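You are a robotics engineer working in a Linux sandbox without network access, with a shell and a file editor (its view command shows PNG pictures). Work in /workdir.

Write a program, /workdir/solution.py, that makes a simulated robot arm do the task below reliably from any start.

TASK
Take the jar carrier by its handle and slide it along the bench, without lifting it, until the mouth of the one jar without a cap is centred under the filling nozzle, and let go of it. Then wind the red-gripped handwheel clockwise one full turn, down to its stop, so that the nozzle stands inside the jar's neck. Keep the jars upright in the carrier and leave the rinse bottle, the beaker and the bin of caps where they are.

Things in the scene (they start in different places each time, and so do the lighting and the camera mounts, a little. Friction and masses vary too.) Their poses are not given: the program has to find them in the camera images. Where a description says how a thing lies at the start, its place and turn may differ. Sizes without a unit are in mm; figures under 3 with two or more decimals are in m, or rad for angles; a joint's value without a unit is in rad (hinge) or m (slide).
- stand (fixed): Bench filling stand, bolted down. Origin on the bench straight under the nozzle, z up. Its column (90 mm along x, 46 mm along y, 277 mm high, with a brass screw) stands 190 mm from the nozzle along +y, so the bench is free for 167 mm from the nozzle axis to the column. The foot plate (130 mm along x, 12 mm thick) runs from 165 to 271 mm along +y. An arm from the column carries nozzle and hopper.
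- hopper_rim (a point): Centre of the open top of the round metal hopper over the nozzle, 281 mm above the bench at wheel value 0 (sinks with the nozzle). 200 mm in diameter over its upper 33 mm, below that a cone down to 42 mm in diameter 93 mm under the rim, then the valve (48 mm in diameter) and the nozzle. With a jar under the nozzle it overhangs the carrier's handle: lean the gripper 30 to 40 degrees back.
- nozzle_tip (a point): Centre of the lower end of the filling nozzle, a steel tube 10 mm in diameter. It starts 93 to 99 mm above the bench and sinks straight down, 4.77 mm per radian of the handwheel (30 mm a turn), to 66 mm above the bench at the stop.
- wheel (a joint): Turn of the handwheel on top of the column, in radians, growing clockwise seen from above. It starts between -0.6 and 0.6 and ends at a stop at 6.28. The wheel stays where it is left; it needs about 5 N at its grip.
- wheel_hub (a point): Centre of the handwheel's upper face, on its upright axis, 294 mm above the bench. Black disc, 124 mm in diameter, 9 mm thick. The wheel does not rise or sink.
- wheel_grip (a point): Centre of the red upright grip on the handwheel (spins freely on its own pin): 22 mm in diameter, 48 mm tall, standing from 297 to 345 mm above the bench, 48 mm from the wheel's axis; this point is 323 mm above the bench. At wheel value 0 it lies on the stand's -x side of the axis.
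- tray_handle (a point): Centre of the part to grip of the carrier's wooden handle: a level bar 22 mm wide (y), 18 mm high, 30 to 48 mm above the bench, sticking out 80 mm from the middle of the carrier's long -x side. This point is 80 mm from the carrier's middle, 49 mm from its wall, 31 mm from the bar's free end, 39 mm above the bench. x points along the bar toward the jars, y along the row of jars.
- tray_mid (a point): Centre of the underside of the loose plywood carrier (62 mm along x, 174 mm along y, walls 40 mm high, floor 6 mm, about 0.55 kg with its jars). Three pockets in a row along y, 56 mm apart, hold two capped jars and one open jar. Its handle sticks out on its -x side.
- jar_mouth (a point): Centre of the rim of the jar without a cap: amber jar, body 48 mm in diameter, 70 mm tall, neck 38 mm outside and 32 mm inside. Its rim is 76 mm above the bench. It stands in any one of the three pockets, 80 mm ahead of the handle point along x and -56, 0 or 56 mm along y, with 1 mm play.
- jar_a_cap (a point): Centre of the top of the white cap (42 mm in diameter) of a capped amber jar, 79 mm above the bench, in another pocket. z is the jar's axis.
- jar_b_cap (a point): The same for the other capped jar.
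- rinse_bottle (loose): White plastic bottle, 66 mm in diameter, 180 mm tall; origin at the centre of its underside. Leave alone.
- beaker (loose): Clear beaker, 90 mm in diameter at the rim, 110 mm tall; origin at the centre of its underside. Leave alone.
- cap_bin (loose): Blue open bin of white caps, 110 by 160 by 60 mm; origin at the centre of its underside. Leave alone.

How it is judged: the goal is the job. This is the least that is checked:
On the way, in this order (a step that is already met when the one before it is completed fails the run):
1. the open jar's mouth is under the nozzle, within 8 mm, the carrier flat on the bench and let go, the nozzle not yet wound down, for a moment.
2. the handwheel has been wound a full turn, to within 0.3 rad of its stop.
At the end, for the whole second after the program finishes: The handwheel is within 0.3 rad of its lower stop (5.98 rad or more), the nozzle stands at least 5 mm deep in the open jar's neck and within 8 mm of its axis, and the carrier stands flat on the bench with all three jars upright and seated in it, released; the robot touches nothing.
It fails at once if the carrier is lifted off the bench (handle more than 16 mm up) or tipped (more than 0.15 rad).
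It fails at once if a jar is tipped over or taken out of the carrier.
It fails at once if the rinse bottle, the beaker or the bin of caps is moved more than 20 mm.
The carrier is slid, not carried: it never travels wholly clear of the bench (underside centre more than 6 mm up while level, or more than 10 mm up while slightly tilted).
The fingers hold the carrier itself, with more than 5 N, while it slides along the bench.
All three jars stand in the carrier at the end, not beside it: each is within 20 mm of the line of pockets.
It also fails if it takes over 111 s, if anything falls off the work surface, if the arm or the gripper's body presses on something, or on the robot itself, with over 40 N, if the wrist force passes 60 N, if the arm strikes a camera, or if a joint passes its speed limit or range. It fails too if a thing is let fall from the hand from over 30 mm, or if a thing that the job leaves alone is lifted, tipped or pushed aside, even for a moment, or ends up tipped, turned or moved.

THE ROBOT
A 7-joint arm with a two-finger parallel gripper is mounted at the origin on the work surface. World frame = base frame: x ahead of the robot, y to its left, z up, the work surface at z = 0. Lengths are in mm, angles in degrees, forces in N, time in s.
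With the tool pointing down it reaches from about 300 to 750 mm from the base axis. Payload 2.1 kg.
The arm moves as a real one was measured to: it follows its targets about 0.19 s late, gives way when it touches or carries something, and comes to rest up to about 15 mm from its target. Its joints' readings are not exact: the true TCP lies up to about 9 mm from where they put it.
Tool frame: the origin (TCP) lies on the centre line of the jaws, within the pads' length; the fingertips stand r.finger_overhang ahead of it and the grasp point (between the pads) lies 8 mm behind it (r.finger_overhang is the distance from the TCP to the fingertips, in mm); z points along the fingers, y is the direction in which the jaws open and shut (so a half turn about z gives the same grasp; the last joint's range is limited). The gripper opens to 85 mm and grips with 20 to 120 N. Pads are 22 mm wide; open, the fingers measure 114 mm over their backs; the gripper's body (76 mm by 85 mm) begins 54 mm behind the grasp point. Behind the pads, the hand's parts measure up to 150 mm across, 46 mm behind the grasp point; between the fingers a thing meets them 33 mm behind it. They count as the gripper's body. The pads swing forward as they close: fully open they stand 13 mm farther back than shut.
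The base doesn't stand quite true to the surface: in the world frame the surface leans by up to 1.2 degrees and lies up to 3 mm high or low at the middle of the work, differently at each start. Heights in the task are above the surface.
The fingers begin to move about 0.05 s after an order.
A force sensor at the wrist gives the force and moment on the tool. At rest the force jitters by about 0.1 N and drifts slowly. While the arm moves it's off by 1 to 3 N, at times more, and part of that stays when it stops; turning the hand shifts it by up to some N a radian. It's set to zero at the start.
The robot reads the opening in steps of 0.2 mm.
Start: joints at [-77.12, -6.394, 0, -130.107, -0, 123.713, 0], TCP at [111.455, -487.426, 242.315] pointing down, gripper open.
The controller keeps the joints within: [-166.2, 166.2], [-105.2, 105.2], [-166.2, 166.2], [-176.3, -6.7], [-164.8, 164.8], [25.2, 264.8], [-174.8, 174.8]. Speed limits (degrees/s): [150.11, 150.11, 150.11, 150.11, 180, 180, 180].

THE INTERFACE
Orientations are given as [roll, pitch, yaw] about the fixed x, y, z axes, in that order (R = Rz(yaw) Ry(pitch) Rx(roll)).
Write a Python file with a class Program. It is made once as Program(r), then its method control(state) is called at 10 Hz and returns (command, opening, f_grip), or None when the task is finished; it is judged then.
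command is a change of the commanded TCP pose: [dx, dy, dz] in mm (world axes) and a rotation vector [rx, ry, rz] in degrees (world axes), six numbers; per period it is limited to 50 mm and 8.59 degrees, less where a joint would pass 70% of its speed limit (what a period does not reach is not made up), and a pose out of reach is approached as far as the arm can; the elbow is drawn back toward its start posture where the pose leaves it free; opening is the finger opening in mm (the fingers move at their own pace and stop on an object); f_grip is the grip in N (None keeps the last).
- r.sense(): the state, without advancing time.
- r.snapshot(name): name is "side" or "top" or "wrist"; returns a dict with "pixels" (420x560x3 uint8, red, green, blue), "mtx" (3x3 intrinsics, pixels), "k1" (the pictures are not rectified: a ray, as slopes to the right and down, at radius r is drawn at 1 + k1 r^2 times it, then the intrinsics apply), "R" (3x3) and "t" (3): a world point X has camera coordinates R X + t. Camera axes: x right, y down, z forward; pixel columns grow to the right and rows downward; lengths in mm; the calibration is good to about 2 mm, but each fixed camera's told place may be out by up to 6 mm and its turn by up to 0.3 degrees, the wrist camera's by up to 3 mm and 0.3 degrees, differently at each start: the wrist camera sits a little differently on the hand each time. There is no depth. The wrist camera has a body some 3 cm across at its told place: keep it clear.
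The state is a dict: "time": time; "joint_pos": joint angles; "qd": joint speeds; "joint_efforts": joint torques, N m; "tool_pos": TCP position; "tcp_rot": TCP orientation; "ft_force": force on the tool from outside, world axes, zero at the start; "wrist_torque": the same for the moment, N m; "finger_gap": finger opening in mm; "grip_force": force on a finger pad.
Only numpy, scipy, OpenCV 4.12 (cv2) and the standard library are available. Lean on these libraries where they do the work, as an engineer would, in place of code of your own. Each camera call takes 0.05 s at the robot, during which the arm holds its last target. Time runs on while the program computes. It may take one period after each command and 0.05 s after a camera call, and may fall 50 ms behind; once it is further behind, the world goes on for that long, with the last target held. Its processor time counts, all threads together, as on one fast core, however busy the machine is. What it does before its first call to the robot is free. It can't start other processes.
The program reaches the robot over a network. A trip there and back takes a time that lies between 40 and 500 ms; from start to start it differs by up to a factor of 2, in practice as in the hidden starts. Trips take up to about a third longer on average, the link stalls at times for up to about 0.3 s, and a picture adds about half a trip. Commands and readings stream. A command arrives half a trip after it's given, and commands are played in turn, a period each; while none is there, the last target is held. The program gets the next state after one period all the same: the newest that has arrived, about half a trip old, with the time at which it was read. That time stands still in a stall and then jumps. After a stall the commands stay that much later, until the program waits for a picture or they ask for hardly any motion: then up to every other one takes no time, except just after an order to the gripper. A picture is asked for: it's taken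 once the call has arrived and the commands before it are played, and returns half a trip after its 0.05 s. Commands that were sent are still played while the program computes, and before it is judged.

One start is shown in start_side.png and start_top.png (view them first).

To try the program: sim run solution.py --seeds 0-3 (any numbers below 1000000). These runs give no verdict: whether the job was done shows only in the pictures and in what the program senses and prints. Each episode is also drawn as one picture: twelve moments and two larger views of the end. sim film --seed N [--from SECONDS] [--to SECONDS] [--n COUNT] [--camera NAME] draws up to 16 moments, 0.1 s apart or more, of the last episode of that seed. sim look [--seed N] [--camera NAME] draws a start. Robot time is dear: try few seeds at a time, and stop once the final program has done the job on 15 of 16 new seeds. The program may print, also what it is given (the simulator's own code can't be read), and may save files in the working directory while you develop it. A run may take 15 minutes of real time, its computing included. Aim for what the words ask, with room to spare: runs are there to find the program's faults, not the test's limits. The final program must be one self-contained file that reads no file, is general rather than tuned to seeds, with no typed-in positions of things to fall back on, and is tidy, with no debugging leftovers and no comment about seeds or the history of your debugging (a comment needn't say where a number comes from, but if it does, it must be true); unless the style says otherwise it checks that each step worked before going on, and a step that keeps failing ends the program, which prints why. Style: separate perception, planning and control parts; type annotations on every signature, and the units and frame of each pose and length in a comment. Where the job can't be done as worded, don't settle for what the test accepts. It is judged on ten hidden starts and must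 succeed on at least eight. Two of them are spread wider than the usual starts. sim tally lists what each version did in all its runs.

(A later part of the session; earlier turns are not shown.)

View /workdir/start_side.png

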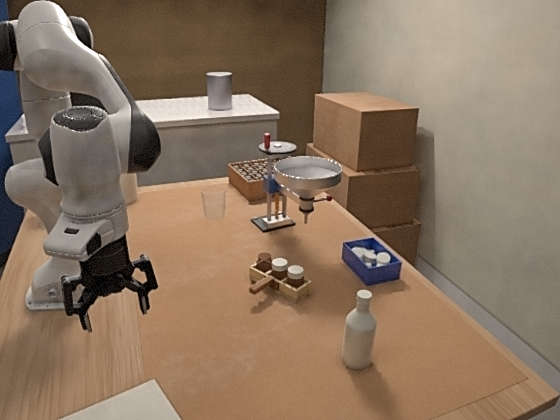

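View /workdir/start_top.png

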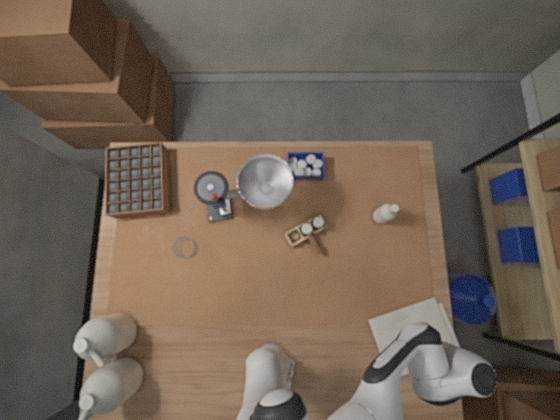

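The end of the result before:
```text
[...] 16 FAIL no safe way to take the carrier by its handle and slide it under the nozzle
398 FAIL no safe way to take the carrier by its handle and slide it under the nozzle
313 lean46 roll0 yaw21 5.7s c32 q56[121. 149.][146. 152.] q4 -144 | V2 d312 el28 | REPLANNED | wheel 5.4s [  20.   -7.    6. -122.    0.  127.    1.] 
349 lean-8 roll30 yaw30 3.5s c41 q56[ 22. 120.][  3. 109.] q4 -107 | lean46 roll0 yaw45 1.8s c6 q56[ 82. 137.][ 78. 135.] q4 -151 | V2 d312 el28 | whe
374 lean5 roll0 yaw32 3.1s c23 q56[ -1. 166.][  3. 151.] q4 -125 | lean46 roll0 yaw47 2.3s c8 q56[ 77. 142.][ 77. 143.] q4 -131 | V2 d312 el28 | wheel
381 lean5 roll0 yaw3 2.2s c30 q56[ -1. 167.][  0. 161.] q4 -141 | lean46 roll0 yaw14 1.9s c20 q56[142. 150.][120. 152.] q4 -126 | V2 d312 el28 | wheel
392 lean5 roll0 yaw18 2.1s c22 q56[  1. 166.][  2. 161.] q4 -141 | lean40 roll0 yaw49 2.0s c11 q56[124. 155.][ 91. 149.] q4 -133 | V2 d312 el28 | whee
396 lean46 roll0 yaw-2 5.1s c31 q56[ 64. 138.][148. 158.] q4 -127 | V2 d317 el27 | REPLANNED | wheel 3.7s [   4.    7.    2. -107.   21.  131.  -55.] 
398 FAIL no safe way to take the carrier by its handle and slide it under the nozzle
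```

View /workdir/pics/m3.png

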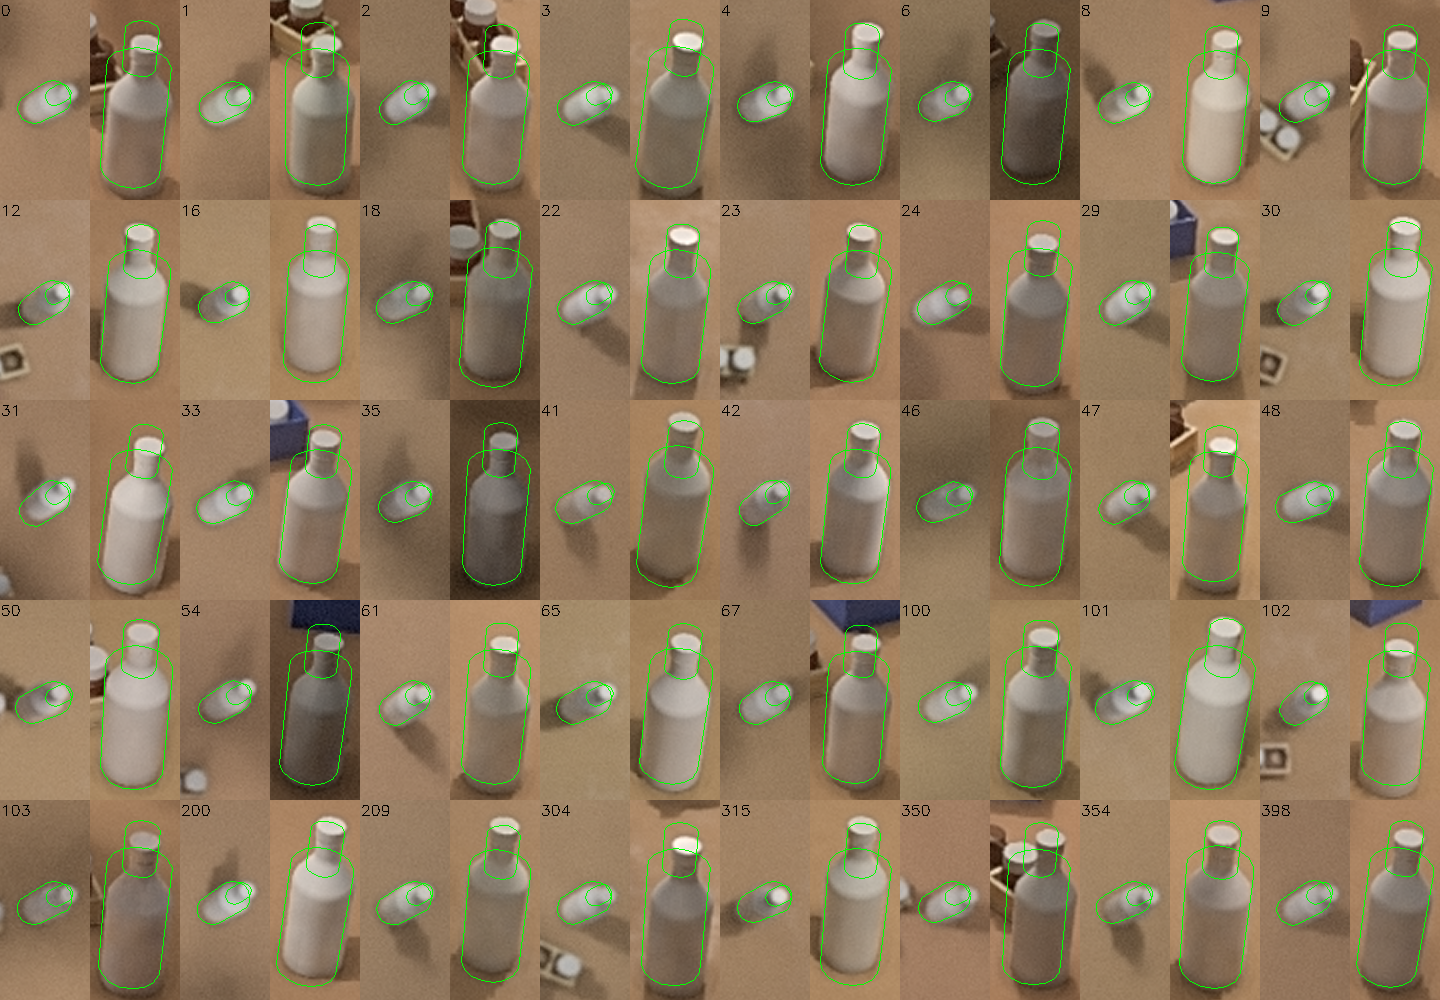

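```bash
cd /workdir && awk 'length>120' solution.py | wc -l; python3 -m pyflakes solution.py 2>&1 | head; md5sum solution.py; sim run solution.py --seeds 500-505 | tee dev/final2.txt
```

```text
0
0917cc64eba18fe47551c31f51ef63aa  solution.py
seed 500: ran (85.77 s, 4.82 s of it while the program computed)
  peaks (forces smoothed over 0.04 s; joint_speed as a share of its limit): {'wrist_N': 17.29, 'joint_speed': 0.39}
  printed:
    40.2 s: the open jar stands 7.0 mm from the nozzle's axis.
    58.4 s: the open jar stands 2.1 mm from the nozzle's axis.
    84.2 s: the wheel stands at 6.33 rad.
seed 501: ran (86.08 s, 3.6 s of it while the program computed)
  peaks (forces smoothed over 0.04 s; joint_speed as a share of its limit): {'wrist_N': 15.24, 'joint_speed': 0.33}
  printed:
    29.2 s: the open jar stands 12.1 mm from the nozzle's axis.
    45.5 s: the open jar stands 3.5 mm from the nozzle's axis.
    61.1 s: the open jar stands 0.1 mm from the nozzle's axis.
    84.5 s: the wheel stands at 6.33 rad.
seed 502: ran (81.74 s, 3.37 s of it while the program computed)
  peaks (forces smoothed over 0.04 s; joint_speed as a share of its limit): {'wrist_N': 15.75, 'joint_speed': 0.31}
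  printed:
    22.7 s: the open jar stands 12.3 mm from the nozzle's axis.
    38.8 s: the open jar stands 3.6 mm from the nozzle's axis.
    55.2 s: the open jar stands 2.3 mm from the nozzle's axis.
    80.2 s: the wheel stands at 6.28 rad.
seed 503: ran (76.72 s, 3.58 s of it while the program computed)
  peaks (forces smoothed over 0.04 s; joint_speed as a share of its limit): {'wrist_N': 14.01, 'joint_speed': 0.41}
  printed:
    22.5 s: the open jar stands 12.3 mm from the nozzle's axis.
    36.9 s: the open jar stands 3.3 mm from the nozzle's axis.
    51.0 s: the open jar stands 1.5 mm from the nozzle's axis.
    75.2 s: the wheel stands at 6.31 rad.
seed 504: ran (51.13 s, 2.98 s of it while the program computed)
  peaks (forces smoothed over 0.04 s; joint_speed as a share of its limit): {'wrist_N': 15.35, 'joint_speed': 0.34}
  printed:
    24.1 s: the open jar stands 1.3 mm from the nozzle's axis.
    49.6 s: the wheel stands at 6.31 rad.
seed 505: ran (63.13 s, 3.1 s of it while the program computed)
  peaks (forces smoothed over 0.04 s; joint_speed as a share of its limit): {'wrist_N': 16.06, 'joint_speed': 0.39}
  printed:
    23.9 s: the open jar stands 6.0 mm from the nozzle's axis.
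    38.1 s: the open jar stands 3.0 mm from the nozzle's axis.
    61.6 s: the wheel stands at 6.31 rad.
seed 500 drawn, picture: /workdir/pics/film_66_500.png
seed 501 drawn, picture: /workdir/pics/film_66_501.png
seed 502 drawn, picture: /workdir/pics/film_66_502.png
seed 503 drawn, picture: /workdir/pics/film_66_503.png
seed 504 drawn, picture: /workdir/pics/film_66_504.png
seed 505 drawn, picture: /workdir/pics/film_66_505.png
6 run
```

```bash
cd /workdir && sim run solution.py --seeds 506-510 | tee -a dev/final2.txt
```

View /workdir/pics/film_66_500.png

```text
seed 506: ran (79.52 s, 3.73 s of it while the program computed)
  peaks (forces smoothed over 0.04 s; joint_speed as a share of its limit): {'wrist_N': 13.94, 'joint_speed': 0.35}
  printed:
    22.6 s: the open jar stands 5.4 mm from the nozzle's axis.
    37.7 s: the open jar stands 3.8 mm from the nozzle's axis.
    51.9 s: the open jar stands 2.0 mm from the nozzle's axis.
    78.0 s: the wheel stands at 6.32 rad.
seed 507: ran (81.27 s, 3.76 s of it while the program computed)
  peaks (forces smoothed over 0.04 s; joint_speed as a share of its limit): {'wrist_N': 16.15, 'joint_speed': 0.39}
  printed:
    24.1 s: the open jar stands 5.2 mm from the nozzle's axis.
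    39.4 s: the open jar stands 3.8 mm from the nozzle's axis.
    54.5 s: the open jar stands 1.6 mm from the nozzle's axis.
    79.7 s: the wheel stands at 6.31 rad.
seed 508: ran (81.58 s, 3.52 s of it while the program computed)
  peaks (forces smoothed over 0.04 s; joint_speed as a share of its limit): {'wrist_N': 16.31, 'joint_speed': 0.39}
  printed:
    25.2 s: the open jar stands 12.1 mm from the nozzle's axis.
    40.8 s: the open jar stands 3.0 mm from the nozzle's axis.
    55.6 s: the open jar stands 1.2 mm from the nozzle's axis.
    80.1 s: the wheel stands at 6.31 rad.
seed 509: ran (78.66 s, 3.43 s of it while the program computed)
  peaks (forces smoothed over 0.04 s; joint_speed as a share of its limit): {'wrist_N': 17.4, 'joint_speed': 0.31}
  printed:
    24.3 s: the open jar stands 8.8 mm from the nozzle's axis.
    38.9 s: the open jar stands 3.6 mm from the nozzle's axis.
    53.2 s: the open jar stands 2.7 mm from the nozzle's axis.
    77.2 s: the wheel stands at 6.33 rad.
seed 510: ran (67.05 s, 3.23 s of it while the program computed)
  peaks (forces smoothed over 0.04 s; joint_speed as a share of its limit): {'wrist_N': 15.39, 'joint_speed': 0.35}
  printed:
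    23.1 s: the open jar stands 10.4 mm from the nozzle's axis.
    37.7 s: the open jar stands 1.6 mm from the nozzle's axis.
    65.6 s: the wheel stands at 6.32 rad.
seed 506 drawn, picture: /workdir/pics/film_71_506.png
seed 507 drawn, picture: /workdir/pics/film_71_507.png
seed 508 drawn, picture: /workdir/pics/film_71_508.png
seed 509 drawn, picture: /workdir/pics/film_71_509.png
seed 510 drawn, picture: /workdir/pics/film_71_510.png
5 run
```

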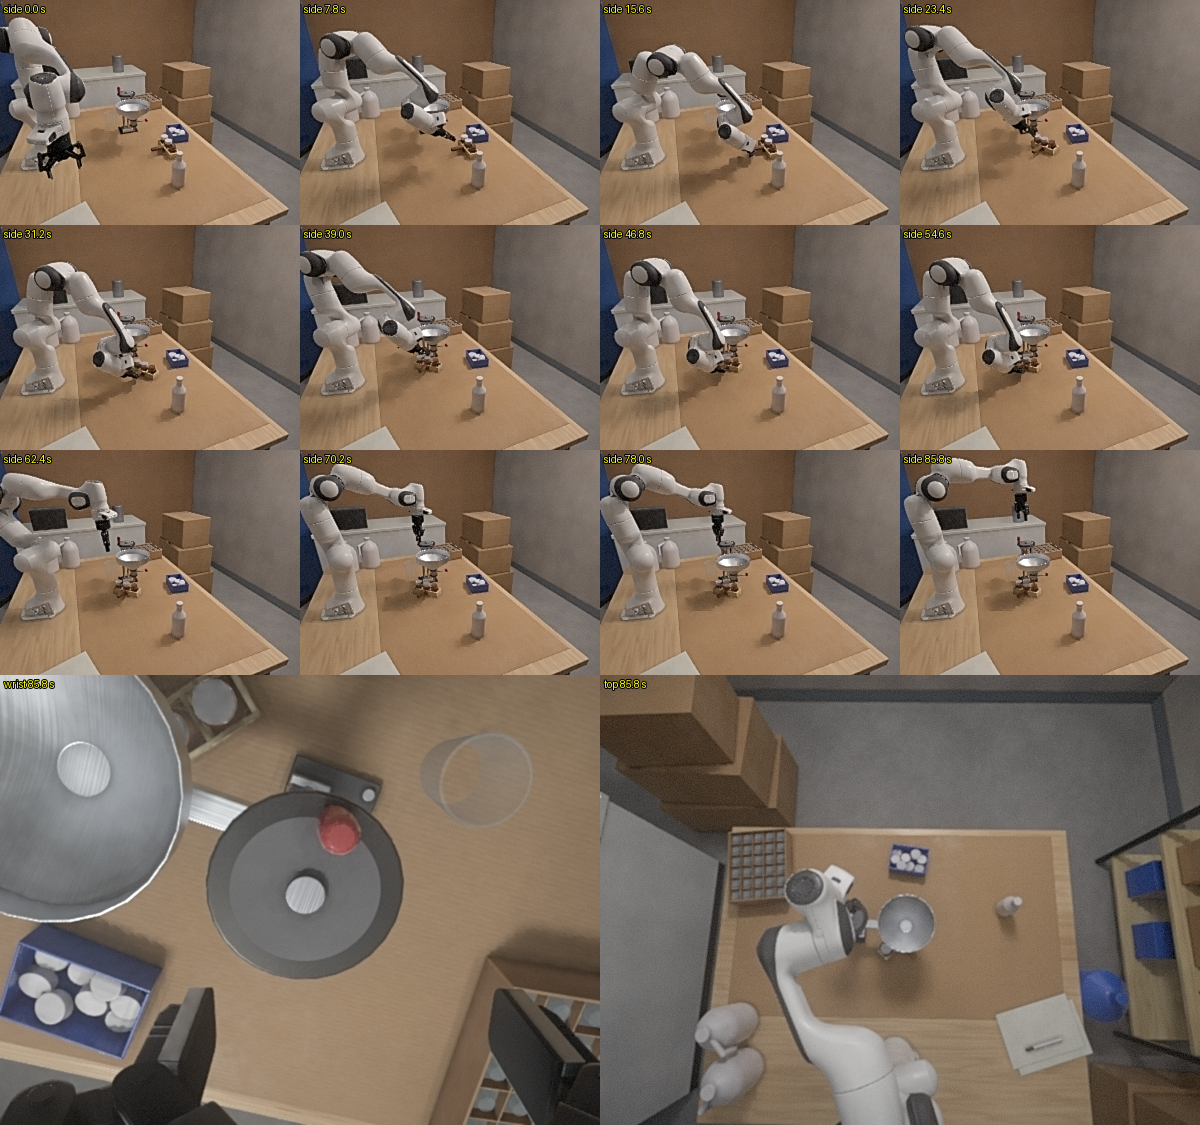

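```bash
cd /workdir && sim run solution.py --seeds 511-515 | tee -a dev/final2.txt; sim tally | tail -8; md5sum solution.py
```

```text
seed 511: ran (64.97 s, 3.17 s of it while the program computed)
  peaks (forces smoothed over 0.04 s; joint_speed as a share of its limit): {'wrist_N': 14.65, 'joint_speed': 0.34}
  printed:
    24.1 s: the open jar stands 9.1 mm from the nozzle's axis.
    40.0 s: the open jar stands 2.6 mm from the nozzle's axis.
    63.5 s: the wheel stands at 6.27 rad.
seed 512: ran (51.05 s, 2.84 s of it while the program computed)
  peaks (forces smoothed over 0.04 s; joint_speed as a share of its limit): {'wrist_N': 16.21, 'joint_speed': 0.43}
  printed:
    23.0 s: the open jar stands 2.3 mm from the nozzle's axis.
    49.6 s: the wheel stands at 6.32 rad.
seed 513: ran (84.69 s, 3.67 s of it while the program computed)
  peaks (forces smoothed over 0.04 s; joint_speed as a share of its limit): {'wrist_N': 12.36, 'joint_speed': 0.4}
  printed:
    25.2 s: the open jar stands 7.7 mm from the nozzle's axis.
    41.4 s: the open jar stands 4.2 mm from the nozzle's axis.
    57.3 s: the open jar stands 3.8 mm from the nozzle's axis.
    83.1 s: the wheel stands at 6.33 rad.
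seed 514: ran (68.32 s, 2.76 s of it while the program computed)
  peaks (forces smoothed over 0.04 s; joint_speed as a share of its limit): {'wrist_N': 14.37, 'joint_speed': 0.41}
  printed:
    28.9 s: the open jar stands 4.9 mm from the nozzle's axis.
    41.3 s: the open jar stands 1.2 mm from the nozzle's axis.
    66.8 s: the wheel stands at 6.32 rad.
seed 515: ran (72.74 s, 3.15 s of it while the program computed)
  peaks (forces smoothed over 0.04 s; joint_speed as a share of its limit): {'wrist_N': 13.42, 'joint_speed': 0.4}
  printed:
    27.1 s: the open jar stands 15.8 mm from the nozzle's axis.
    44.2 s: the open jar stands 2.7 mm from the nozzle's axis.
    71.1 s: the wheel stands at 6.31 rad.
seed 511 drawn, picture: /workdir/pics/film_76_511.png
seed 512 drawn, picture: /workdir/pics/film_76_512.png
seed 513 drawn, picture: /workdir/pics/film_76_513.png
seed 514 drawn, picture: /workdir/pics/film_76_514.png
seed 515 drawn, picture: /workdir/pics/film_76_515.png
5 run
version 3, dev/e1.py: 1 runs, on seeds 3; peak wrist force 1 N, highest fall 0 mm, largest shift of a thing to be left alone 0 mm
version 4, dev/logged.py: 1 runs, on seeds 0; peak wrist force 15 N, highest fall 0 mm, largest shift of a thing to be left alone 0 mm
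version 5, dev/logged.py: 3 runs, on seeds 9,22,50; peak wrist force 15 N, highest fall 0 mm, largest shift of a thing to be left alone 0 mm
version 6, dev/logged.py: 4 runs, on seeds 22,24,29,48; peak wrist force 16 N, highest fall 0 mm, largest shift of a thing to be left alone 0 mm
version 7, dev/logged.py: 5 runs, on seeds 31,100-103; peak wrist force 15 N, highest fall 1 mm, largest shift of a thing to be left alone 0 mm
version 8, solution.py: 10 runs, on seeds 200-209; peak wrist force 26 N, highest fall 0 mm, largest shift of a thing to be left alone 0 mm
version 9, dev/logged.py: 2 runs, on seeds 200,209; peak wrist force 26 N, highest fall 0 mm, largest shift of a thing to be left alone 0 mm
version 10, solution.py as it stands: 16 runs, on seeds 500-515; peak wrist force 17 N, highest fall 0 mm, largest shift of a thing to be left alone 0 mm
0917cc64eba18fe47551c31f51ef63aa  solution.py
```

```bash
cd /workdir && python3 - <<'E'
import re,subprocess,cv2,numpy as np
txt=open('dev/final2.txt').read(); A=[]
def film(s,t,cam):
    f=subprocess.check_output(['sim','film','--seed',s,'--from',f'{t-.1:.1f}','--to',f'{t:.1f}','--n','1','--camera',cam],text=True).split()[-1]; return cv2.imread(f)
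for s,T,body in re.findall(r'seed (\d+): ran \(([\d.]+) s(.*?)wheel stands',txt,re.S):
    t=float(re.findall(r'([\d.]+) s: the open',body)[-1]); w=film(s,t-.2,'wrist'); e=film(s,float(T)-.1,'side'); print(s,w.shape,e.shape)
    cv2.imwrite(f'pics/w{s}.png',w); cv2.imwrite(f'pics/e{s}.png',e)
E
```

```text
500 (450, 1200, 3) (450, 1200, 3)
501 (450, 1200, 3) (450, 1200, 3)
502 (450, 1200, 3) (450, 1200, 3)
503 (450, 1200, 3) (450, 1200, 3)
504 (450, 1200, 3) (450, 1200, 3)
505 (450, 1200, 3) (450, 1200, 3)
506 (450, 1200, 3) (450, 1200, 3)
507 (450, 1200, 3) (450, 1200, 3)
508 (450, 1200, 3) (450, 1200, 3)
509 (450, 1200, 3) (450, 1200, 3)
510 (450, 1200, 3) (450, 1200, 3)
511 (450, 1200, 3) (450, 1200, 3)
512 (450, 1200, 3) (450, 1200, 3)
513 (450, 1200, 3) (450, 1200, 3)
514 (450, 1200, 3) (450, 1200, 3)
515 (450, 1200, 3) (450, 1200, 3)
```

```bash
cd /workdir && python3 - <<'E'
import cv2,numpy as np
W=[];E=[]
for s in range(500,516):
    w=cv2.imread(f'pics/w{s}.png')[:,:600]; W.append(cv2.putText(cv2.rotate(w[90:430,110:490],cv2.ROTATE_180).copy(),str(s),(5,20),0,.7,(0,255,255),2))
    e=cv2.imread(f'pics/e{s}.png')[:,:600]; E.append(cv2.putText(cv2.resize(e[160:330,220:410],None,fx=2,fy=2,interpolation=cv2.INTER_CUBIC),str(s),(5,20),0,.7,(0,255,255),2))
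for n,I in (('m0',W),('m1',E)): cv2.imwrite(f'pics/{n}.png',np.vstack([np.hstack(I[i:i+4]) for i in range(0,16,4)]))
E
```

View /workdir/pics/m0.png

View /workdir/pics/m1.png

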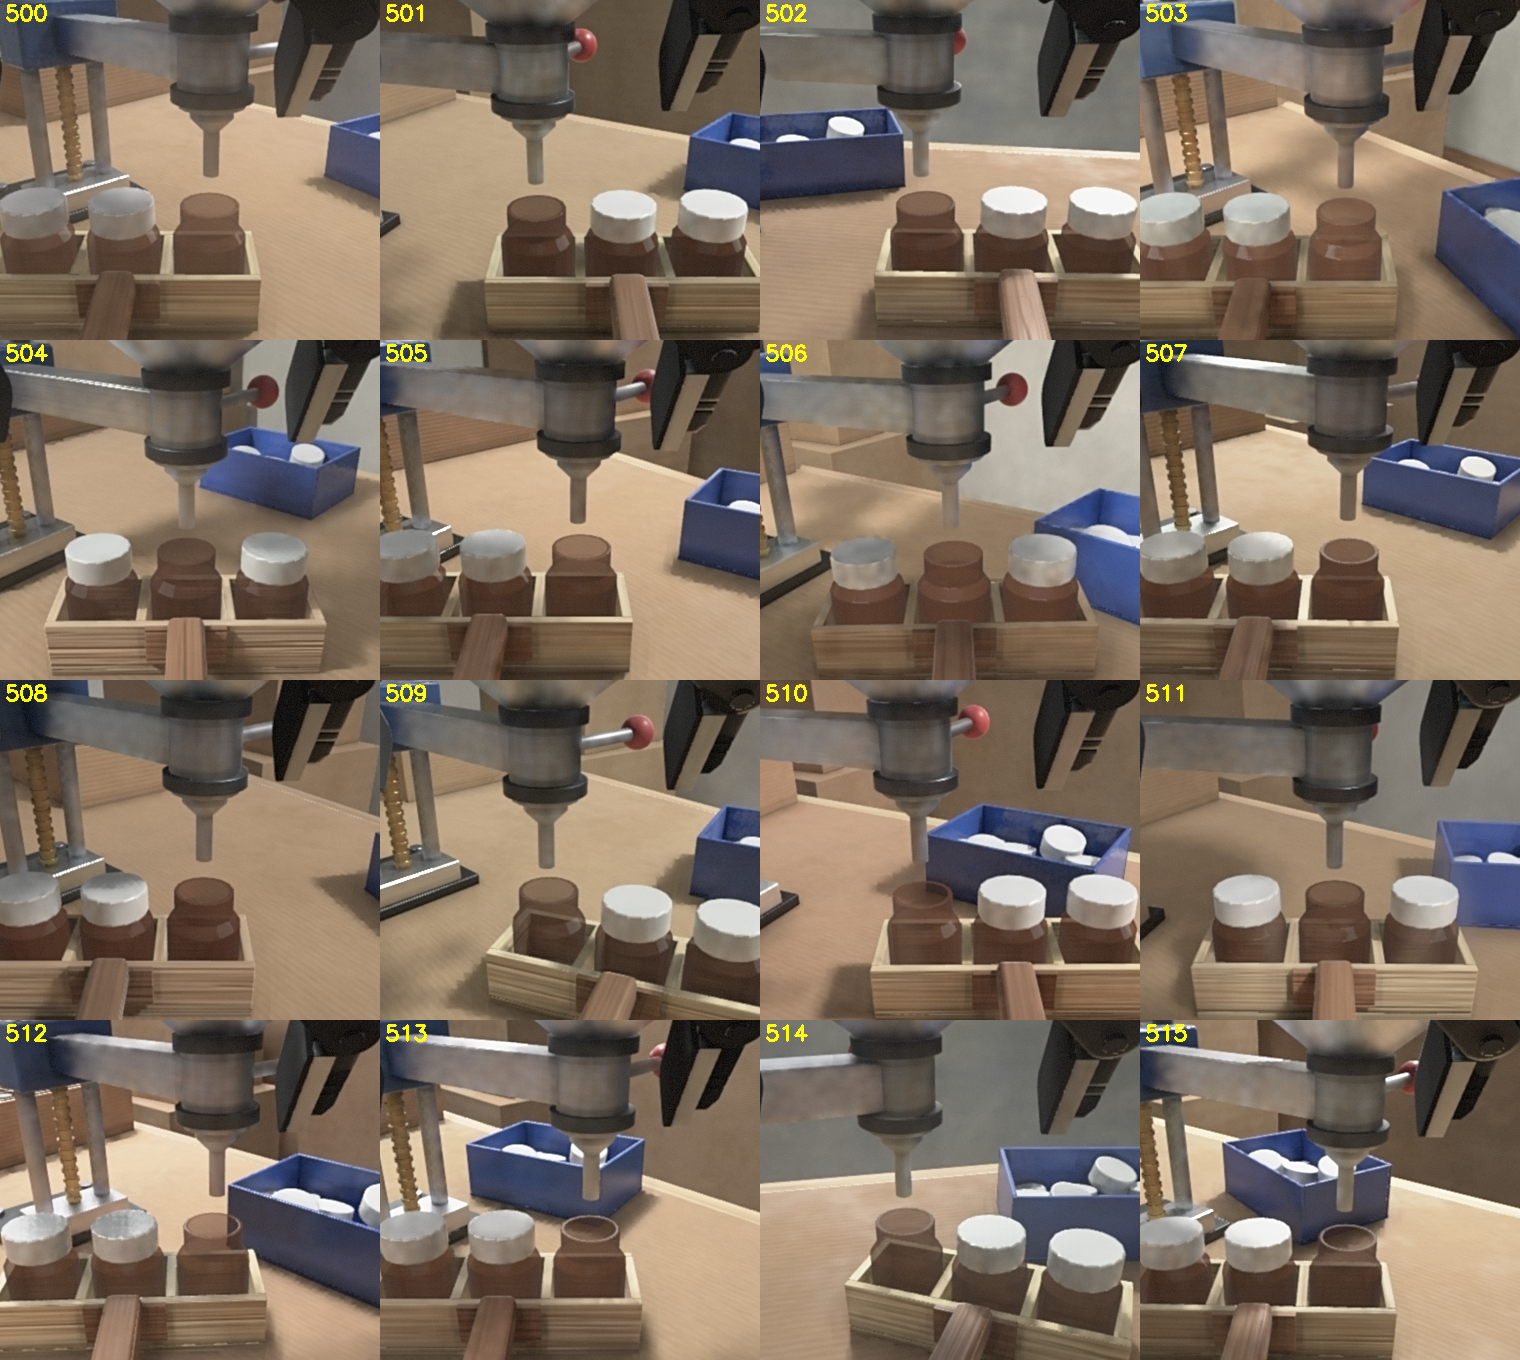

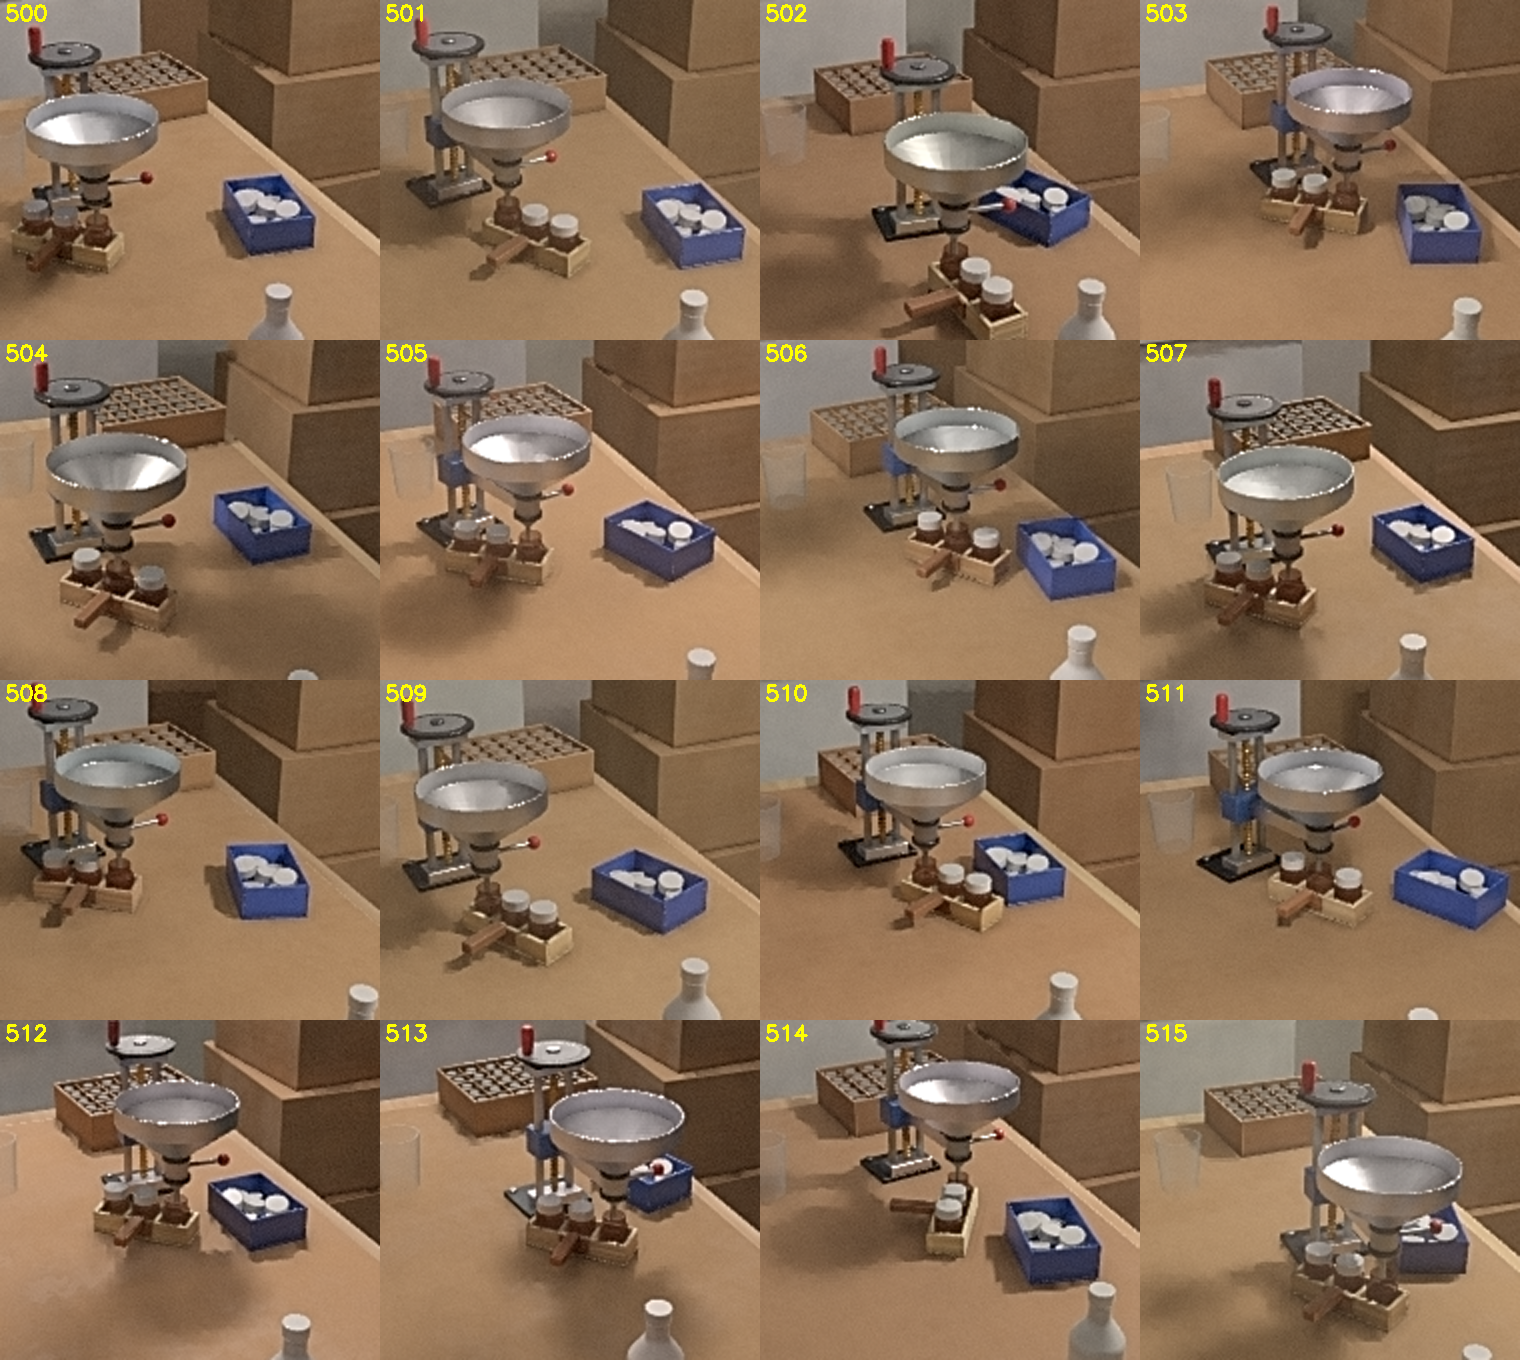

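```bash
cd /workdir && grep -niE 'seed|debug|todo|open\(|pickle' solution.py; grep -n 'print(' solution.py; md5sum solution.py; sim tally | tail -1; grep -c "the open jar" dev/final2.txt
```

```text
1261:            print(f"Stopped at {self.arm.time:.1f} s: {failure}.")
1304:                print(f"{arm.time:.1f} s: the open jar stands {offset:.1f} mm from the nozzle's axis.")
1382:                print(f"{arm.time:.1f} s: the wheel stands at {scene.wheel:.2f} rad.")
0917cc64eba18fe47551c31f51ef63aa  solution.py
version 10, solution.py as it stands: 16 runs, on seeds 500-515; peak wrist force 17 N, highest fall 0 mm, largest shift of a thing to be left alone 0 mm
38
```

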